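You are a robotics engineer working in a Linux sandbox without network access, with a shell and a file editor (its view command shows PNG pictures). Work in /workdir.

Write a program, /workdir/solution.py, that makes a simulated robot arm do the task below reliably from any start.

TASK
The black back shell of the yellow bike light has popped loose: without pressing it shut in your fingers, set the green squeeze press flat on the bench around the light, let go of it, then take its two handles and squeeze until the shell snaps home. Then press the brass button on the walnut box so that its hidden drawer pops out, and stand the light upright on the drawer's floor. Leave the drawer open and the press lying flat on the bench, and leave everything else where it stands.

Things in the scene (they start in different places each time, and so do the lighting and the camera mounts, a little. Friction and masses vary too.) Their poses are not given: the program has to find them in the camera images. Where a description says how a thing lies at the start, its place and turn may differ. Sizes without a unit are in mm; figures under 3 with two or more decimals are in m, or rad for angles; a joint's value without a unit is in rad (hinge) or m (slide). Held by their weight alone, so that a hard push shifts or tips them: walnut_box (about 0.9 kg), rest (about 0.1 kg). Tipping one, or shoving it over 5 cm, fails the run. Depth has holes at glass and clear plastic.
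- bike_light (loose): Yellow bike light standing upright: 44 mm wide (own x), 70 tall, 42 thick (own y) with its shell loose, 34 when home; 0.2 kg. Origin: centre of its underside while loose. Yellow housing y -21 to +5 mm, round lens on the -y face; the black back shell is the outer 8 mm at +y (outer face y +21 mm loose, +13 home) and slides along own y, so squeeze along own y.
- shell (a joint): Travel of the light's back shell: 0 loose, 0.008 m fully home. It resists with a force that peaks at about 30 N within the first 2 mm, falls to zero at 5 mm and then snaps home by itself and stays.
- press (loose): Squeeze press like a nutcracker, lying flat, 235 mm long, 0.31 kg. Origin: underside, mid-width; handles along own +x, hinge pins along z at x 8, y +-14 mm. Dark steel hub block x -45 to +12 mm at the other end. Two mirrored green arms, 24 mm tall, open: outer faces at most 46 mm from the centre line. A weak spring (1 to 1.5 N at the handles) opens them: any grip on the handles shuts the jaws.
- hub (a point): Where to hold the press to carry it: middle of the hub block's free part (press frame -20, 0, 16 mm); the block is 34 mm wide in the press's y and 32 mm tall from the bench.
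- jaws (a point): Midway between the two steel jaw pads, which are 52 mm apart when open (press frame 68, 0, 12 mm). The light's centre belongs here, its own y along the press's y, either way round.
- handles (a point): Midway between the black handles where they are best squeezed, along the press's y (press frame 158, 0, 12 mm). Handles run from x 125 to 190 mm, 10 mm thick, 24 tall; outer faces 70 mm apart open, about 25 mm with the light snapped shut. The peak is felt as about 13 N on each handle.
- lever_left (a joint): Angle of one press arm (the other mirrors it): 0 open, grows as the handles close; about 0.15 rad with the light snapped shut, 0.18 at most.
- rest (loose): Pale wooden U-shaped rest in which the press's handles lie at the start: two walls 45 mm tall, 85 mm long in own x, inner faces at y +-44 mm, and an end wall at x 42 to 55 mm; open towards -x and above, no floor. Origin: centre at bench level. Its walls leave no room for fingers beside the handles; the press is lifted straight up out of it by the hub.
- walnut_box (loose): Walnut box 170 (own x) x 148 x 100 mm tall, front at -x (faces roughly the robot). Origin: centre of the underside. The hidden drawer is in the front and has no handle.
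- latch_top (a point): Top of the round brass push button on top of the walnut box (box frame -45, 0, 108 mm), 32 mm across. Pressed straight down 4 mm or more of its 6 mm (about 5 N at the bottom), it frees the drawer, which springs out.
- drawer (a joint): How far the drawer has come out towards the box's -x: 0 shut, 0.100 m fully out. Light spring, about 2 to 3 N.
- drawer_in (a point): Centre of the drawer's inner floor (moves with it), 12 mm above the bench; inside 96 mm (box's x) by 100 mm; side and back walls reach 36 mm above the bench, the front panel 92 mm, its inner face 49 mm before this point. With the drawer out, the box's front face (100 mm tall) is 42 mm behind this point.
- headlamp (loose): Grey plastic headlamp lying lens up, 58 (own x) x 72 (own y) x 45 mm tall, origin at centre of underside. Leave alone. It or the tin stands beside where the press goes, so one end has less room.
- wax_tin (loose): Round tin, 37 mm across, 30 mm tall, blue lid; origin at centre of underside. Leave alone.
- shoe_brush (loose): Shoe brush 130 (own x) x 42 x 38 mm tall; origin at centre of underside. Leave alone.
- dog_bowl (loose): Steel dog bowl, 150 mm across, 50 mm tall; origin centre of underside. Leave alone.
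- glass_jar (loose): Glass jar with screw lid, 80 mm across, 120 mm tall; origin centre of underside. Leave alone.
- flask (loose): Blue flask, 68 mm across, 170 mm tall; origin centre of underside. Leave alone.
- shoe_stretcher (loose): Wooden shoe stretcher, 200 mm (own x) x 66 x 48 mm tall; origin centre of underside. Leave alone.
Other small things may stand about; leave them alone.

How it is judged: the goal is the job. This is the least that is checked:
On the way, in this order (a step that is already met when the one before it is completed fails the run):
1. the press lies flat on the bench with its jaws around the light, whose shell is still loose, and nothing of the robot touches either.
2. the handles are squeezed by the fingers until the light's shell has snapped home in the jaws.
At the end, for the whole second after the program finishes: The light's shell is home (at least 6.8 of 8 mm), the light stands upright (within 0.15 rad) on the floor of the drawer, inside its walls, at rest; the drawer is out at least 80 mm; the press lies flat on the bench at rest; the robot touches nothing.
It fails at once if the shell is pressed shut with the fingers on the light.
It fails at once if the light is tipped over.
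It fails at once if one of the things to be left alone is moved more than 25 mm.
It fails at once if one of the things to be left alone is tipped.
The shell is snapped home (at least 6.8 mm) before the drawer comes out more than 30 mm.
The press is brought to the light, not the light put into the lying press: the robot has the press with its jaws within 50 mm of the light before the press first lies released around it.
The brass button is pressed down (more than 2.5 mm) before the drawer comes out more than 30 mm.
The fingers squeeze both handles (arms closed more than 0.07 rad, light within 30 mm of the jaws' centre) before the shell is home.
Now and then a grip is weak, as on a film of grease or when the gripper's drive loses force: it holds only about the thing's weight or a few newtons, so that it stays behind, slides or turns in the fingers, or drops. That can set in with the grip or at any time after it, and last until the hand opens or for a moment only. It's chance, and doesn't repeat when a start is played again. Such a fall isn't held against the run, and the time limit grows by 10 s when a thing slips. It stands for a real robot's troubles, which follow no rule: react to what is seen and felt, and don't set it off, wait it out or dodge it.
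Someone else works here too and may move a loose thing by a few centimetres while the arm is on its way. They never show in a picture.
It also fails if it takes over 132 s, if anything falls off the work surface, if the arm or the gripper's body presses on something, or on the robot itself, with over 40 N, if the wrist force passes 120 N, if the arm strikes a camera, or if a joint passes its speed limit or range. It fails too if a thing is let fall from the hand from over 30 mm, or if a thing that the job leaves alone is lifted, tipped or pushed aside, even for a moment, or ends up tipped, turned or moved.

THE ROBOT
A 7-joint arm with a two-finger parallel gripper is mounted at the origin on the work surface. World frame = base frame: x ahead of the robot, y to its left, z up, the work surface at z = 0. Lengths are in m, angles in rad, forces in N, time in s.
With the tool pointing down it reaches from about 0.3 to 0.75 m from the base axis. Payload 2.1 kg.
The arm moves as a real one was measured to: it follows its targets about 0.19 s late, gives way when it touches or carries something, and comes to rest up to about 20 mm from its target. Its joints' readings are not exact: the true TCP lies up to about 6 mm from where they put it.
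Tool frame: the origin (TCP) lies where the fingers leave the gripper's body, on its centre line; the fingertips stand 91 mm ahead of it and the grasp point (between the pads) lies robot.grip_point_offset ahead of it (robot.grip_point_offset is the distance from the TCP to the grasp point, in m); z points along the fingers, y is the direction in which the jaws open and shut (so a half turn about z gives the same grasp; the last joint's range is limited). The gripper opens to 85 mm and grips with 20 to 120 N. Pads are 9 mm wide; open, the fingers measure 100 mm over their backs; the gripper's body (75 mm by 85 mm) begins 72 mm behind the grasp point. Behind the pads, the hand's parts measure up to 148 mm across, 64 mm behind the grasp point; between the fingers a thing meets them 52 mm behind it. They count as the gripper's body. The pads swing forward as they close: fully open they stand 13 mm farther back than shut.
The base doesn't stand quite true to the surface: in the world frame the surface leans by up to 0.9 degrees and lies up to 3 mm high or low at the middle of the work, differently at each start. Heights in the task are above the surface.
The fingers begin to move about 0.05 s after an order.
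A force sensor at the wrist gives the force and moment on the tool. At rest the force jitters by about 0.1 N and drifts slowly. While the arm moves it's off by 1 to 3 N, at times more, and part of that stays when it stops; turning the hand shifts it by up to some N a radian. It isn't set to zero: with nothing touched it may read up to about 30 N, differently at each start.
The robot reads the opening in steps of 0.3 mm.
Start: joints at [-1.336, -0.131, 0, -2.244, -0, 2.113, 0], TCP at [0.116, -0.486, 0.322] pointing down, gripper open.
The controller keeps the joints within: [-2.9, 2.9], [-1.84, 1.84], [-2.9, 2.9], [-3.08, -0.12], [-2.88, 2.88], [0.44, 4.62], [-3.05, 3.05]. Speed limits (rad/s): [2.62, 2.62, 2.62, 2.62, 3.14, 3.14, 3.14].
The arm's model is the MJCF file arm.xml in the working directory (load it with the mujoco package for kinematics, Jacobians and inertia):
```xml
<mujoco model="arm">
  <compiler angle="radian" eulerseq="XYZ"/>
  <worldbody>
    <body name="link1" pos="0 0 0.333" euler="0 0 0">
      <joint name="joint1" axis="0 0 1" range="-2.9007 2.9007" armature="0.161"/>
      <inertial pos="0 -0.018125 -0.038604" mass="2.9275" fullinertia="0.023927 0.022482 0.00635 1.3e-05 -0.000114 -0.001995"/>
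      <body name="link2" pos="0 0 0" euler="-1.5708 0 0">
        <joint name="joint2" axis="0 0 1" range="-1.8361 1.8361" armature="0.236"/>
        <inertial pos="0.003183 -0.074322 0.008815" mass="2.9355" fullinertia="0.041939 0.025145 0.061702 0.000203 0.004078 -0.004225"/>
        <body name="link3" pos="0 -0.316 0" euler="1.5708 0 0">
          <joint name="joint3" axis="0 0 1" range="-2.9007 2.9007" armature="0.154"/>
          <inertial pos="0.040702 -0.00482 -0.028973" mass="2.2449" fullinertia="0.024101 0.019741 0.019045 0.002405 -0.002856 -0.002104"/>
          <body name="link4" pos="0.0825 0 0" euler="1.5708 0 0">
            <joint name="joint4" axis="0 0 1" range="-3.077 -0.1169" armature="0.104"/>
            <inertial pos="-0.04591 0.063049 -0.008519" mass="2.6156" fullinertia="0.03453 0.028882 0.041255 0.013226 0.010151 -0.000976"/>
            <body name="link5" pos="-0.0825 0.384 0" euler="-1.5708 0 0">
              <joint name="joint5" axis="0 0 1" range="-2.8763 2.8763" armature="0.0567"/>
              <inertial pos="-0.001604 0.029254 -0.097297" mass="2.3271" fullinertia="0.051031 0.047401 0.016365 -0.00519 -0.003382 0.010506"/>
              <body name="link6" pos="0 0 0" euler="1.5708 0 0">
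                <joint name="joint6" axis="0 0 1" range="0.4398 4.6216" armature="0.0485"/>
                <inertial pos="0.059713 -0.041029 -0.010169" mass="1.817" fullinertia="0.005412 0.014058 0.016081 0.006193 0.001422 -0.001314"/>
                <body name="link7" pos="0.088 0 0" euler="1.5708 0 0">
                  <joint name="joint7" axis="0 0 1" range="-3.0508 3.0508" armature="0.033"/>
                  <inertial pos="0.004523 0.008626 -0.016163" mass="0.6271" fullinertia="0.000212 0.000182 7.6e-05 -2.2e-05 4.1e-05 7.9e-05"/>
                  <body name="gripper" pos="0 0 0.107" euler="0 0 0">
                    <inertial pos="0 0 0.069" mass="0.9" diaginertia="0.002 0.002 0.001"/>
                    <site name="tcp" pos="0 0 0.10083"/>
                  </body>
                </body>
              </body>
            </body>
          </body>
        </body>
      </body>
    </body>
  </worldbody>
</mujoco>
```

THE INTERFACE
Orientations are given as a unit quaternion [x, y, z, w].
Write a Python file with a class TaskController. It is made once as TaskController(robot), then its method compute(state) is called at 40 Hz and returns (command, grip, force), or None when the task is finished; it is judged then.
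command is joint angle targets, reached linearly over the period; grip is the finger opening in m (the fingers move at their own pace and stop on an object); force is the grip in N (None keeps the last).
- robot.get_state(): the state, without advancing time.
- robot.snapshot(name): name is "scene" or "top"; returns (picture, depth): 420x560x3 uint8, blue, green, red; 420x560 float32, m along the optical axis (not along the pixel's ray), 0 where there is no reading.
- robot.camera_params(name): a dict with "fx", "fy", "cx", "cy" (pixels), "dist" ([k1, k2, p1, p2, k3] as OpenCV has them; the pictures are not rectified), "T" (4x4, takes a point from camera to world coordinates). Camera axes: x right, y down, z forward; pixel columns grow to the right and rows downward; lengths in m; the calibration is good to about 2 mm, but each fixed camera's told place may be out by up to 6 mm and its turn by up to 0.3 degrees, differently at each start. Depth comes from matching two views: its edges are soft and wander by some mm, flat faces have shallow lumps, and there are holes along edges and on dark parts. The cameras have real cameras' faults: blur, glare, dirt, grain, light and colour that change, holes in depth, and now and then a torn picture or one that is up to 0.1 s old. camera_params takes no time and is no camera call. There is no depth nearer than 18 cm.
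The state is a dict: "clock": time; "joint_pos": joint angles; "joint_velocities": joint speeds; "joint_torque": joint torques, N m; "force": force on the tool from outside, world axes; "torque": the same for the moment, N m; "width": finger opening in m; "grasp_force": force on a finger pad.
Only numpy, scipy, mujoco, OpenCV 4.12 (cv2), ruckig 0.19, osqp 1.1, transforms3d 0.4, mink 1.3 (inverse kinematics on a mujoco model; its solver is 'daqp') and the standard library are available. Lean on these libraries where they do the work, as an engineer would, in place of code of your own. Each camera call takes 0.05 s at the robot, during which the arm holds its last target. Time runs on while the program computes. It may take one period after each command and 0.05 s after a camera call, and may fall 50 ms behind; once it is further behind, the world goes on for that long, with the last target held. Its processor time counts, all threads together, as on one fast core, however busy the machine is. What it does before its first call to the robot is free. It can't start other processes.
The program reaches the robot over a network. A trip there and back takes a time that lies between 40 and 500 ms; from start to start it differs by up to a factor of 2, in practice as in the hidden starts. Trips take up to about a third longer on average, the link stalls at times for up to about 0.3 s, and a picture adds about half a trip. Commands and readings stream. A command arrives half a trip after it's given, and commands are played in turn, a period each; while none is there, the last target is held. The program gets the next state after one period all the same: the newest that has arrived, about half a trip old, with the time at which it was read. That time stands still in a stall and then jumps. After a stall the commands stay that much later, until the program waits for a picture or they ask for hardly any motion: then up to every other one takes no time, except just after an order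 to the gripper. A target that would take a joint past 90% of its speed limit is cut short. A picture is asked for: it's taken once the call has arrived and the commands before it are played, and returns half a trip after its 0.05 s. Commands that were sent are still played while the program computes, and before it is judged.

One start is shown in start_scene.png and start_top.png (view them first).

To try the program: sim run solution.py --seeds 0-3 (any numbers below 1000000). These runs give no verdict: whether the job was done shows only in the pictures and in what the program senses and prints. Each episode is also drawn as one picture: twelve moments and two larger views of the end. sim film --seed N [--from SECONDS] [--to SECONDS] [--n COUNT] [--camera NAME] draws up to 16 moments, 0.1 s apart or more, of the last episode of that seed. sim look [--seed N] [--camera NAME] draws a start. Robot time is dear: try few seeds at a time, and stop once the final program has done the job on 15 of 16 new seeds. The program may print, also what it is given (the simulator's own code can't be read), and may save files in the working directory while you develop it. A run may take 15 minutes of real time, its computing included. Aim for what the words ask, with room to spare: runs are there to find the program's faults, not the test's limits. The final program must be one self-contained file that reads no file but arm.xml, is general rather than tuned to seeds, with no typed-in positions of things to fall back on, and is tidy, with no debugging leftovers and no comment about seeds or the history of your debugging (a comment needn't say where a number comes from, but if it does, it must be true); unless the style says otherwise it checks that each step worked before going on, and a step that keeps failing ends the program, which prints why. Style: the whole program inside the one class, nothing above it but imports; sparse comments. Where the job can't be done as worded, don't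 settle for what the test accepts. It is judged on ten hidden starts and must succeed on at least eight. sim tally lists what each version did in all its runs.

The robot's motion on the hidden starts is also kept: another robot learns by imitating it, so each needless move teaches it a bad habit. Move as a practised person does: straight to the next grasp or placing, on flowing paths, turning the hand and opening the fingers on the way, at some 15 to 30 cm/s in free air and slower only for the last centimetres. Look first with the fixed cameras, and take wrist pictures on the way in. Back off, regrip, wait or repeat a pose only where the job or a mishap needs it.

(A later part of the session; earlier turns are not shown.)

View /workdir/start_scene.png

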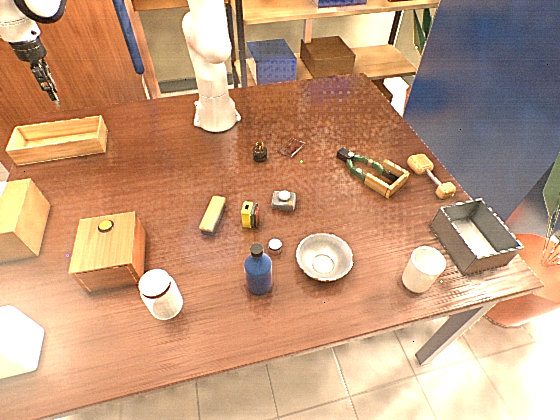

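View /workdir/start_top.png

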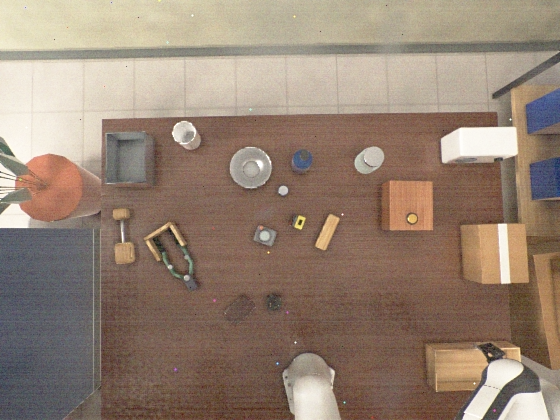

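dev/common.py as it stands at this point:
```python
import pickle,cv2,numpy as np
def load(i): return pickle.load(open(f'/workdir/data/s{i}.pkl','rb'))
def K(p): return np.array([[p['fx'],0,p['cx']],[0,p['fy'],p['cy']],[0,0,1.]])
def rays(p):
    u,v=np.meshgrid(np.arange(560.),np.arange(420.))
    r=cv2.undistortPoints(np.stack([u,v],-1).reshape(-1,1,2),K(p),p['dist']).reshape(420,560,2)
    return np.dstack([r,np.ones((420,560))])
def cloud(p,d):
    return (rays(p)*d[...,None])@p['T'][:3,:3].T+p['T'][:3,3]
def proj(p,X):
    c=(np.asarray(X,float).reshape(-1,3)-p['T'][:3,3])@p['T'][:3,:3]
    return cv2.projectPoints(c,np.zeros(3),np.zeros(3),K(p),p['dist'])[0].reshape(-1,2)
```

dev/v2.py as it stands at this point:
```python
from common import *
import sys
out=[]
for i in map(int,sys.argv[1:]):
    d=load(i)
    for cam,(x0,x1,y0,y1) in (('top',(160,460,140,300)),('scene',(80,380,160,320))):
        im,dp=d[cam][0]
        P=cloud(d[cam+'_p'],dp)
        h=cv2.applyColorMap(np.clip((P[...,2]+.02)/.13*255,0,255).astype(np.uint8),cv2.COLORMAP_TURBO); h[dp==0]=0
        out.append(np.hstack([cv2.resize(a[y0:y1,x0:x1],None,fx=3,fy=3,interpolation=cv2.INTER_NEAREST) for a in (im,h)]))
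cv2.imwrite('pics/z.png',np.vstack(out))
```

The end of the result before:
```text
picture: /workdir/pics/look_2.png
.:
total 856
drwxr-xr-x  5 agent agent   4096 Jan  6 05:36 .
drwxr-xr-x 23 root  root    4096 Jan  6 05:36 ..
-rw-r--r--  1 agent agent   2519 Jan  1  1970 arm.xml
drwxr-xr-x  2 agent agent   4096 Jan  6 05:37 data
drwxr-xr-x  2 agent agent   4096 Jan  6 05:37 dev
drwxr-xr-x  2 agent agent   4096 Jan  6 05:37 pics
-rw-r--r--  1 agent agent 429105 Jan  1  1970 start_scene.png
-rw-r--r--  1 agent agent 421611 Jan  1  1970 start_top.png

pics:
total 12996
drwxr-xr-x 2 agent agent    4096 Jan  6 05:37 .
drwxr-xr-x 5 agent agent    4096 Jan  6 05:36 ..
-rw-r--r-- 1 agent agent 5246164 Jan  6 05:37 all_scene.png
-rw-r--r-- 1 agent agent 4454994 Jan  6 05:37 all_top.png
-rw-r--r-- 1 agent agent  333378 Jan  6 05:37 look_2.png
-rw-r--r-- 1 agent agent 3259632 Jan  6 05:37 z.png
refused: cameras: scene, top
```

```bash
cd /workdir; cat > dev/ident.py <<'E'
import numpy as np, pickle, time, mujoco, mink
from scipy.spatial.transform import Rotation as Rot
class TaskController:
    def __init__(s, robot):
        s.r=robot; s.m=mujoco.MjModel.from_xml_path('arm.xml'); s.c=mink.Configuration(s.m)
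        s.t=mink.FrameTask('tcp','site',1,0.5); s.p=mink.PostureTask(s.m,1e-3)
        s.q=np.array([-1.336,-.131,0,-2.244,0,2.113,0]); s.c.update(s.q); s.p.set_target(s.q)
        T=s.c.get_transform_frame_to_world('tcp','site'); s.x=np.r_[T.translation(),-1.336]
        print(T.as_matrix())
        s.log=[]; s.pics=[]; s.w=.085; s.g=s.run()
    def ik(s,x):
        R=Rot.from_euler('z',x[3]).as_matrix()@np.diag([1,-1,-1])
        s.t.set_target(mink.SE3.from_rotation_and_translation(mink.SO3.from_matrix(R),x[:3]))
        for _ in range(2):
            s.c.integrate_inplace(mink.solve_ik(s.c,[s.t,s.p],1,'daqp',1e-6),1)
        return s.c.q.copy()
    def mv(s,x,T,hold=1.2):
        x=np.array(x,float); a=s.x.copy(); n=int(T*40)
        for i in range(1,n+1):
            u=i/n; u=u**3*(10-15*u+6*u*u); s.q=s.ik(a+(x-a)*u); yield
        s.x=x
        for i in range(int(hold*40)): yield
    def snap(s):
        s.pics.append((s.st,{n:s.r.snapshot(n) for n in ('top','scene')}))
    def run(s):
        yield from s.mv([.45,-.3,.3,-.5],2)
        yield from s.mv([.5,0,.25,0],1.6); s.snap()
        yield from s.mv([.5,0,.2,0],1.)
        yield from s.mv([.505,0,.2,0],.4)
        yield from s.mv([.505,0.005,.2,0],.4)
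        yield from s.mv([.495,-0.005,.2,0],.6)
        s.w=0
        yield from s.mv([.55,.1,.22,1.4],1.6); s.snap()
        yield from s.mv([.45,.35,.3,0.3],1.6)
        s.w=.085
        yield from s.mv([.6,.3,.24,0.3],3)
        yield from s.mv([.6,0,.3,-1.5],2); s.snap()
        yield from s.mv([.6,0,.22,-1.5],2)
        pickle.dump((s.log,s.pics,{n:s.r.camera_params(n) for n in ('top','scene')}),open('data/id%d.pkl'%time.time_ns(),'wb'))
    def compute(s,st):
        s.st=st
        try: next(s.g)
        except StopIteration: return None
        s.log.append((st,s.q.copy(),s.w,len(s.pics)))
        return s.q,s.w,40
E
sim run dev/ident.py --seeds 3-4; ls data pics; python -c "import matplotlib; print(matplotlib.__version__)"
```

```text
seed 3: ran (33.12 s)
  peaks (forces smoothed over 0.04 s; joint_speed as a share of its limit): {'wrist_N': 1.27, 'joint_speed': 0.56}; upsets: ['walnut_box was moved 25 mm at 18.3 s']
  printed:
    [[ 2.32645839e-01 -9.72561522e-01  7.08361724e-06  1.16328689e-01]
     [-9.72561522e-01 -2.32645839e-01  1.69446772e-06 -4.86291447e-01]
     [-3.03598597e-14 -7.28346443e-06 -1.00000000e+00  3.21752833e-01]
     [ 0.00000000e+00  0.00000000e+00  0.00000000e+00  1.00000000e+00]]
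seed 4: ran (34.23 s)
  peaks (forces smoothed over 0.04 s; joint_speed as a share of its limit): {'wrist_N': 1.31, 'joint_speed': 0.56}
  printed:
    [[ 2.32645839e-01 -9.72561522e-01  7.08361724e-06  1.16328689e-01]
     [-9.72561522e-01 -2.32645839e-01  1.69446772e-06 -4.86291447e-01]
     [-3.03598597e-14 -7.28346443e-06 -1.00000000e+00  3.21752833e-01]
     [ 0.00000000e+00  0.00000000e+00  0.00000000e+00  1.00000000e+00]]
seed 3 drawn, picture: /workdir/pics/film_16_3.png
seed 4 drawn, picture: /workdir/pics/film_16_4.png
2 run
data:
id1799213972264488551.pkl
id1799213972886397106.pkl
s0.pkl
s1.pkl
s10.pkl
s11.pkl
s12.pkl
s13.pkl
s2.pkl
s3.pkl
s4.pkl
s5.pkl
s6.pkl
s7.pkl
s8.pkl
s9.pkl

pics:
all_scene.png
all_top.png
film_16_3.png
film_16_4.png
look_2.png
z.png
Traceback (most recent call last):
  File "<string>", line 1, in <module>
    import matplotlib; print(matplotlib.__version__)
    ^^^^^^^^^^^^^^^^^
ModuleNotFoundError: No module named 'matplotlib'
```

```bash
cd /workdir; mv data/id*1.pkl data/id3.pkl; mv data/id*6.pkl data/id4.pkl; cat >> dev/common.py <<'E'
def plot(series,name,W=1700,H=190):
    out=[]; cols=[(200,0,0),(0,140,0),(0,0,220),(0,0,0),(200,0,200),(0,160,200),(120,120,120)]
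    for title,t,Y in series:
        Y=np.asarray(Y,float).reshape(len(t),-1); im=np.full((H,W,3),255,np.uint8)
        lo,hi=Y.min(),Y.max(); hi+=1e-9
        fy=lambda y:(H-8-(y-lo)/(hi-lo)*(H-16)); fx=lambda x:(x-t[0])/(t[-1]-t[0])*(W-1)
        for s in range(int(t[0])+1,int(t[-1])+1):
            cv2.line(im,(int(fx(s)),0),(int(fx(s)),H),(225,225,225)); cv2.putText(im,str(s),(int(fx(s)),H-2),0,.35,(90,90,90))
        if lo<0<hi: cv2.line(im,(0,int(fy(0))),(W,int(fy(0))),(170,170,170))
        for k in range(Y.shape[1]): cv2.polylines(im,[(np.c_[fx(np.asarray(t)),fy(Y[:,k])]*16).astype(np.int32)],False,cols[k%7],1,cv2.LINE_AA,4)
        cv2.putText(im,f'{title} [{lo:.4g},{hi:.4g}]',(5,14),0,.5,(0,0,0)); im[-1]=0; out.append(im)
    cv2.imwrite(name,np.vstack(out))
E
cat > dev/id1.py <<'E'
from common import *
import mujoco
log,pics,cp=pickle.load(open('data/id3.pkl','rb'))
m=mujoco.MjModel.from_xml_path('arm.xml'); d=mujoco.MjData(m)
t=np.array([l[0]['clock'] for l in log]); q=np.array([l[0]['joint_pos'] for l in log]); c=np.array([l[1] for l in log])
tau=np.array([l[0]['joint_torque'] for l in log])
def fk(q): d.qpos[:]=q; mujoco.mj_forward(m,d); return np.r_[d.site_xpos[0],d.qfrc_bias]
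X=np.array([fk(a) for a in q]); C=np.array([fk(a) for a in c])
k=np.arange(len(t))/40
L=18
cs=np.vstack([c[:1].repeat(L,0),c[:-L]]); Cs=np.vstack([C[:1].repeat(L,0),C[:-L]])
plot([('cmd',k,C[:,:3]),('pos err',k,np.clip((X-Cs)[:,:3],-.03,.03)),('q err 1-4',k,np.clip(q-cs,-.04,.04)[:,:4]),('q err 5-7',k,np.clip(q-cs,-.08,.08)[:,4:]),('tau-g',k,(tau-X[:,3:])[:,:4]),('tau-g',k,(tau-X[:,3:])[:,4:]),('clock-k',k,t-k),('F',k,[l[0]['force']-log[0][0]['force'] for l in log]),('M',k,[l[0]['torque'] for l in log]),('w',k,[(l[0]['width'],l[2]) for l in log])],'pics/p.png')
cv2.imwrite('pics/z.png',np.vstack([np.hstack([p[1][n][0] for n in ('top','scene')]) for p in pics]))
E
python dev/id1.py
```

View /workdir/pics/p.png

View /workdir/pics/z.png

View /workdir/pics/film_16_3.png

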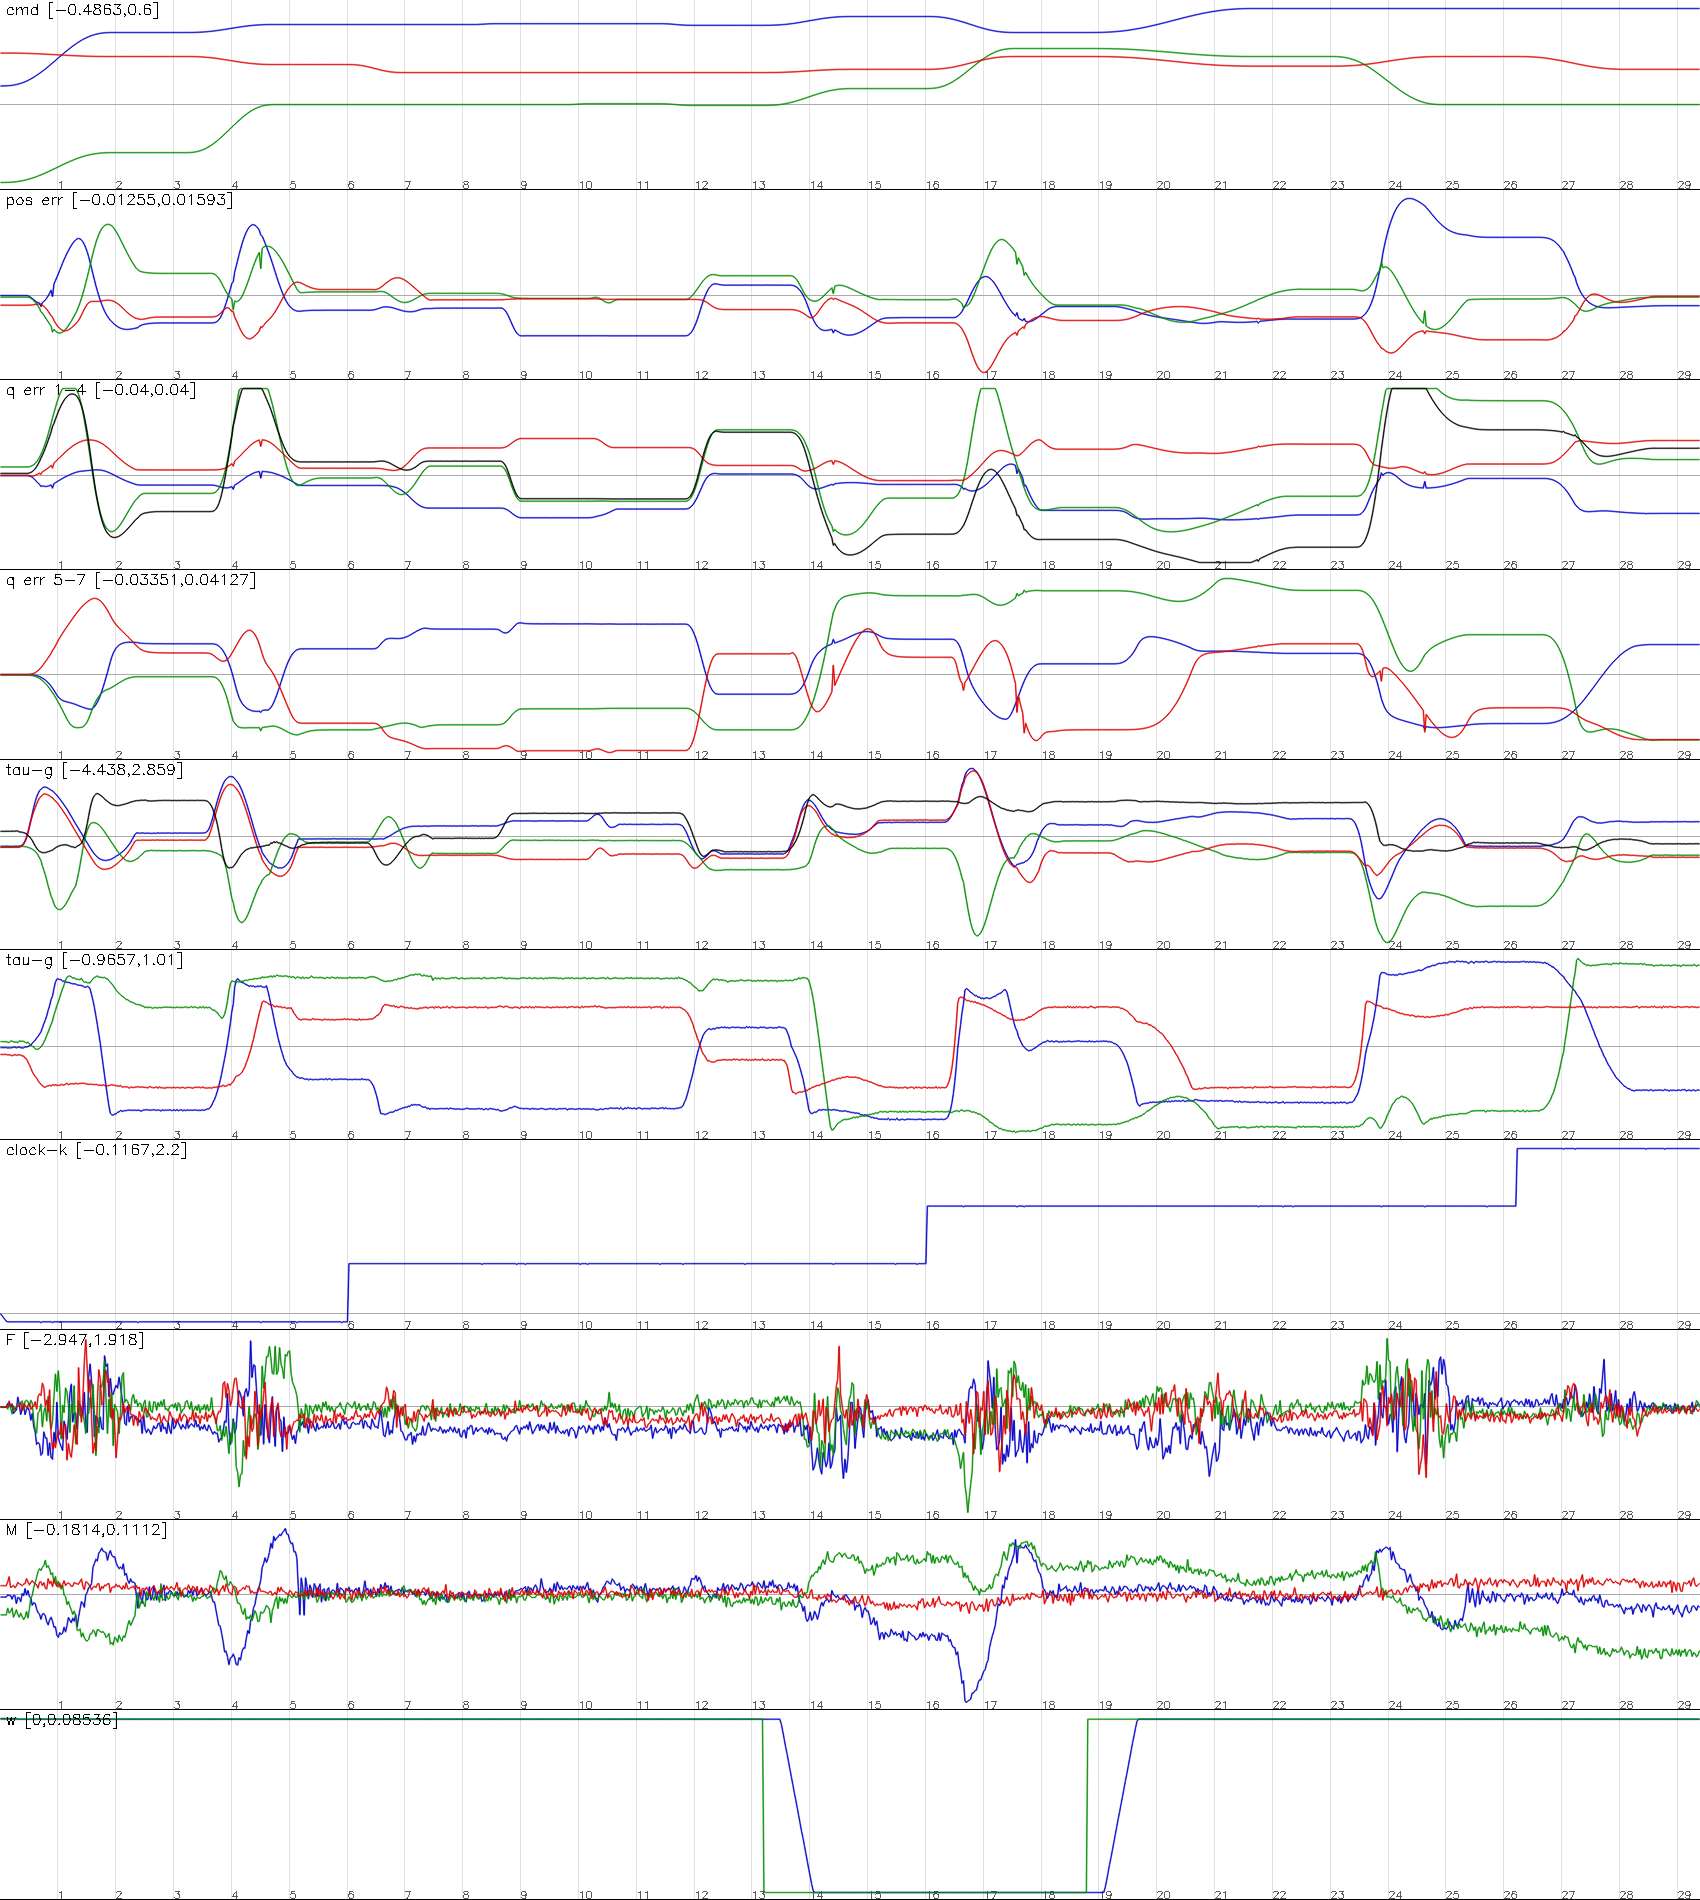

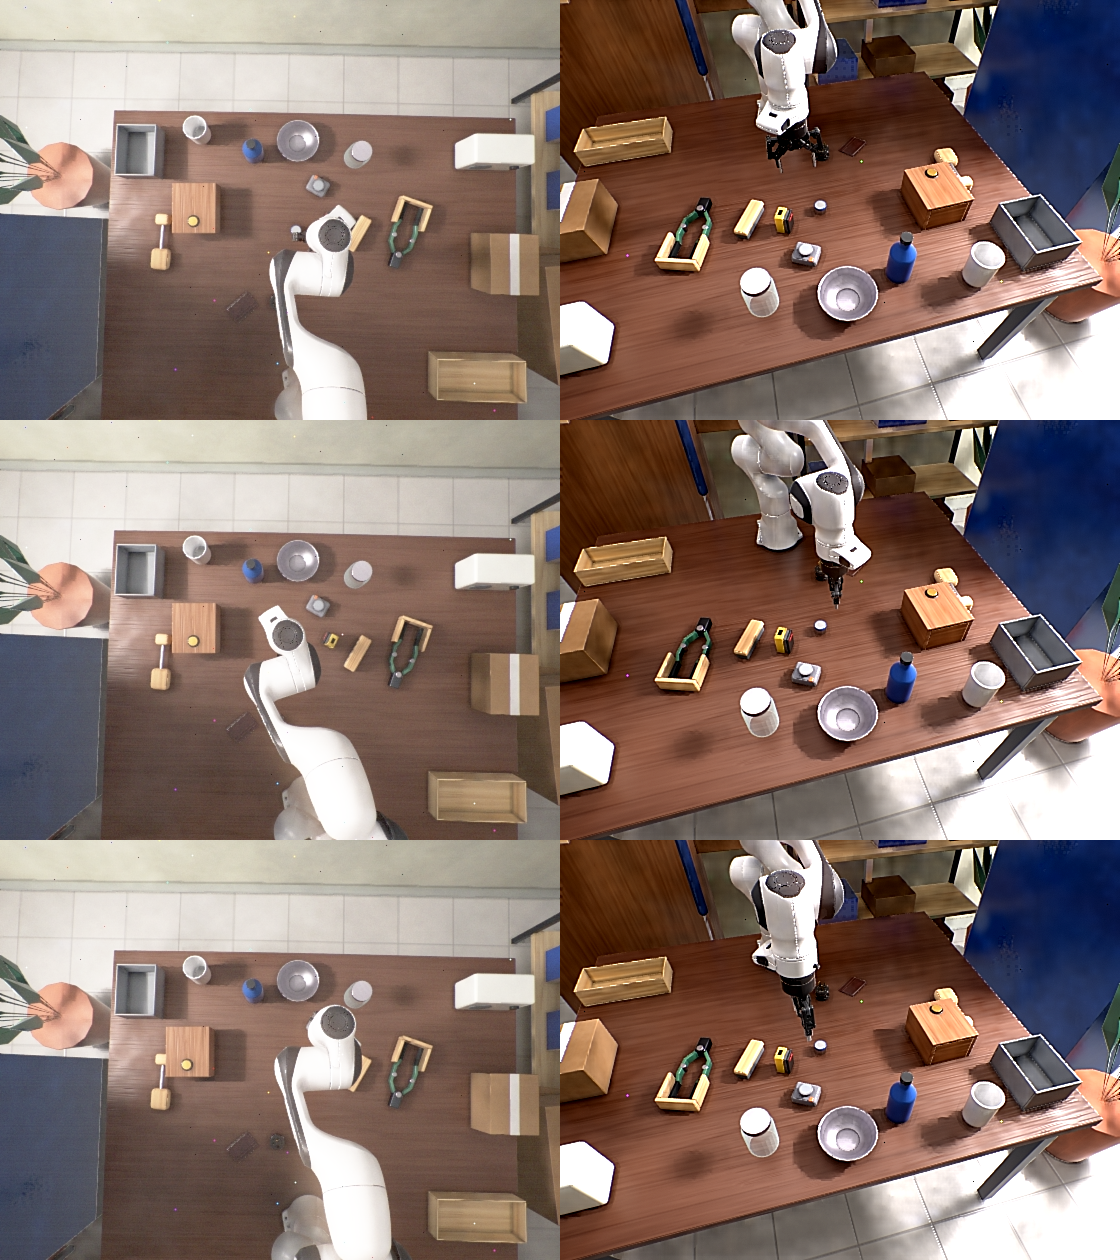

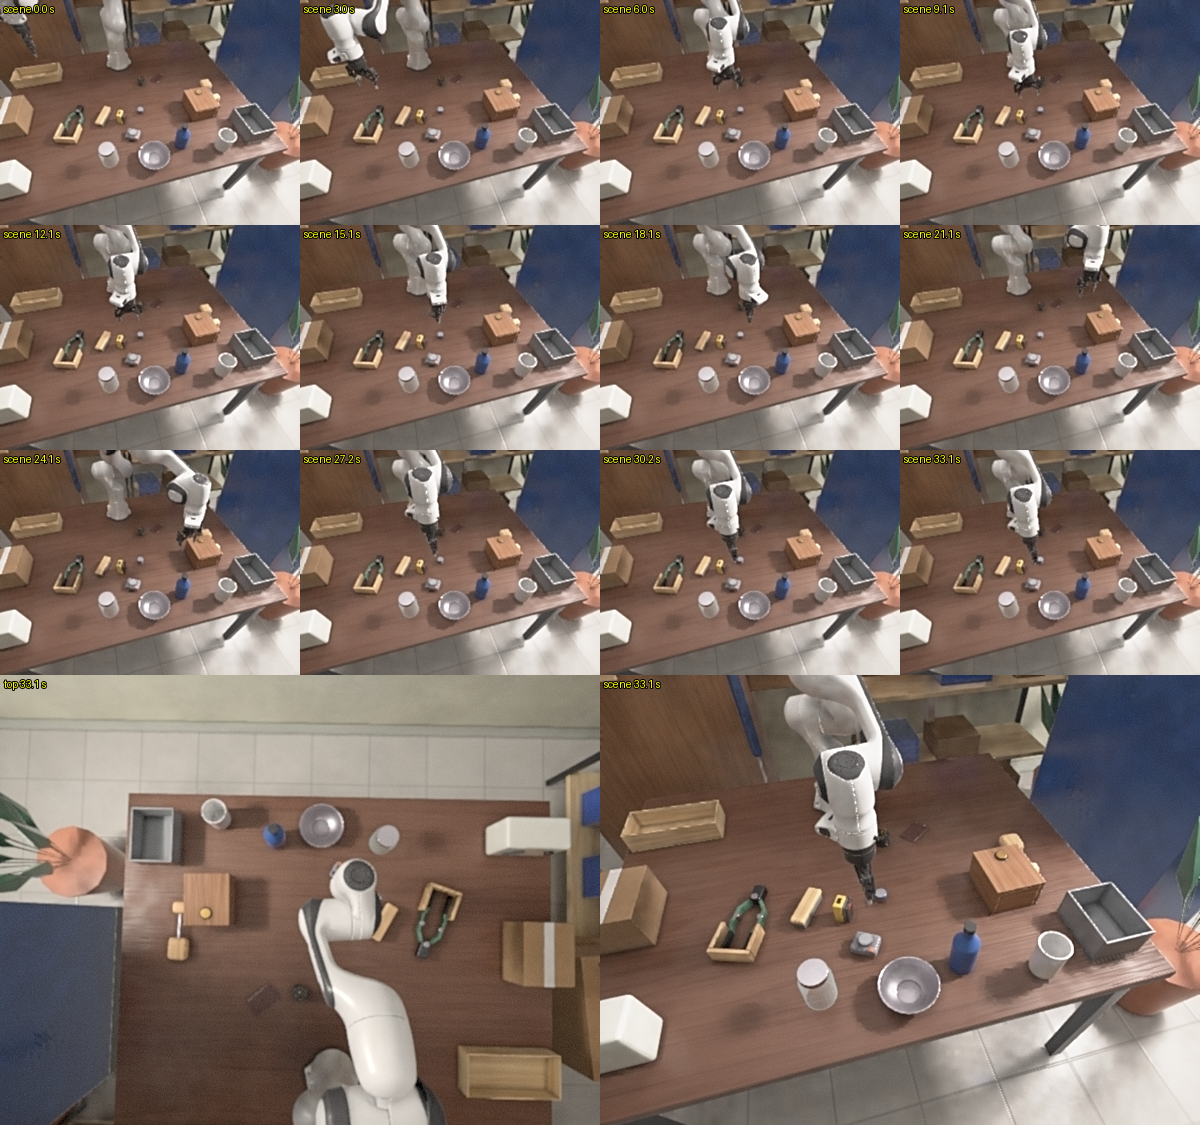

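```bash
cd /workdir; cat > dev/id2.py <<'E'
from common import *
import mujoco
np.set_printoptions(precision=3,suppress=True,linewidth=170)
m=mujoco.MjModel.from_xml_path('arm.xml'); d=mujoco.MjData(m)
for f in ('id3','id4'):
    log,pics,cp=pickle.load(open(f'data/{f}.pkl','rb'))
    g=lambda k:np.array([l[0][k] for l in log])
    t,q,v,tau=g('clock'),g('joint_pos'),g('joint_velocities'),g('joint_torque'); c=np.array([l[1] for l in log])
    G=[];Js=[];Ms=[]
    for a,b in zip(q,v):
        d.qpos[:]=a; d.qvel[:]=b; mujoco.mj_forward(m,d); G.append(d.qfrc_bias.copy())
        J=np.zeros((6,7)); mujoco.mj_jac(m,d,J[:3],J[3:],d.xpos[-1],m.nbody-1); Js.append(J)
        M=np.zeros((7,7)); mujoco.mj_fullM(m,M,d.qM) if hasattr(d,'qM') else mujoco.mj_fullM(m,d,M); Ms.append(M)
    G=np.array(G);Js=np.array(Js);Ms=np.array(Ms); n=len(t); best=None
    for L in np.arange(6,20,.5):
        cs=np.stack([np.interp(np.arange(n)-L,np.arange(n),c[:,j]) for j in range(7)],1); e=cs-q
        cols=[]
        for x in (e,-v):
            for j in range(7): z=np.zeros((n,7)); z[:,j]=x[:,j]; cols.append(z)
            for s in (slice(0,3),slice(3,6)): cols.append(np.einsum('nij,nik,nk->nj',Js[:,s],Js[:,s],x))
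        for j in range(7): z=np.zeros((n,7)); z[:,j]=1; cols.append(z)
        A=np.stack([a.ravel() for a in cols],1); y=(tau-G).ravel()
        w=np.linalg.lstsq(A,y,rcond=None)[0]; r=(A@w-y).reshape(n,7)
        if best is None or r.std()<best[0]: best=(r.std(),L,w,r.std(0))
    print(f,best[:2],'\nK',best[2][:9],'\nD',best[2][9:18],'\nb',best[2][18:],best[3])
    acc=np.gradient(v,axis=0)*40
    fr=tau-G-np.einsum('nij,nj->ni',Ms,acc)
    for j in range(7):
        k=abs(v[:,j])>.015
        A=np.c_[np.sign(v[k,j]),v[k,j],np.ones(k.sum())]; w=np.linalg.lstsq(A,fr[k,j],rcond=None)[0]; print(j,w,(A@w-fr[k,j]).std())
    plot([(f'j{j}',np.arange(n)/40,np.c_[fr[:,j],np.clip(v[:,j]*20,-.5,.5)]) for j in range(7)],'pics/p.png',H=150)
E
python dev/id2.py
```

View /workdir/pics/p.png

```text
Traceback (most recent call last):
  File "/workdir/dev/id2.py", line 13, in <module>
    M=np.zeros((7,7)); mujoco.mj_fullM(m,M,d.qM) if hasattr(d,'qM') else mujoco.mj_fullM(m,d,M); Ms.append(M)
                       ~~~~~~~~~~~~~~~^^^^^^^^^^
TypeError: mj_fullM(): incompatible function arguments. The following argument types are supported:
    1. (m: mujoco._structs.MjModel, d: mujoco._structs.MjData, dst: typing.Annotated[numpy.typing.NDArray[numpy.float64], "[m, n]", "flags.writeable", "flags.c_contiguous"]) -> None

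Invoked with: <mujoco._structs.MjModel object at 0x7f0405fe58b0>, array([[0., 0., 0., 0., 0., 0., 0.],
       [0., 0., 0., 0., 0., 0., 0.],
       [0., 0., 0., 0., 0., 0., 0.],
       [0., 0., 0., 0., 0., 0., 0.],
       [0., 0., 0., 0., 0., 0., 0.],
       [0., 0., 0., 0., 0., 0., 0.],
       [0., 0., 0., 0., 0., 0., 0.]]), array([ 1.396,  2.211, -0.013,  1.472, -0.014,  1.254,  1.24 , -0.017, -0.97 , -0.016,  0.092,  0.017,  0.018, -0.006,  0.021,  0.117,  0.003,  0.188, -0.002, -0.126,
       -0.002,  0.034,  0.   ,  0.001, -0.001, -0.003, -0.001, -0.003])
```

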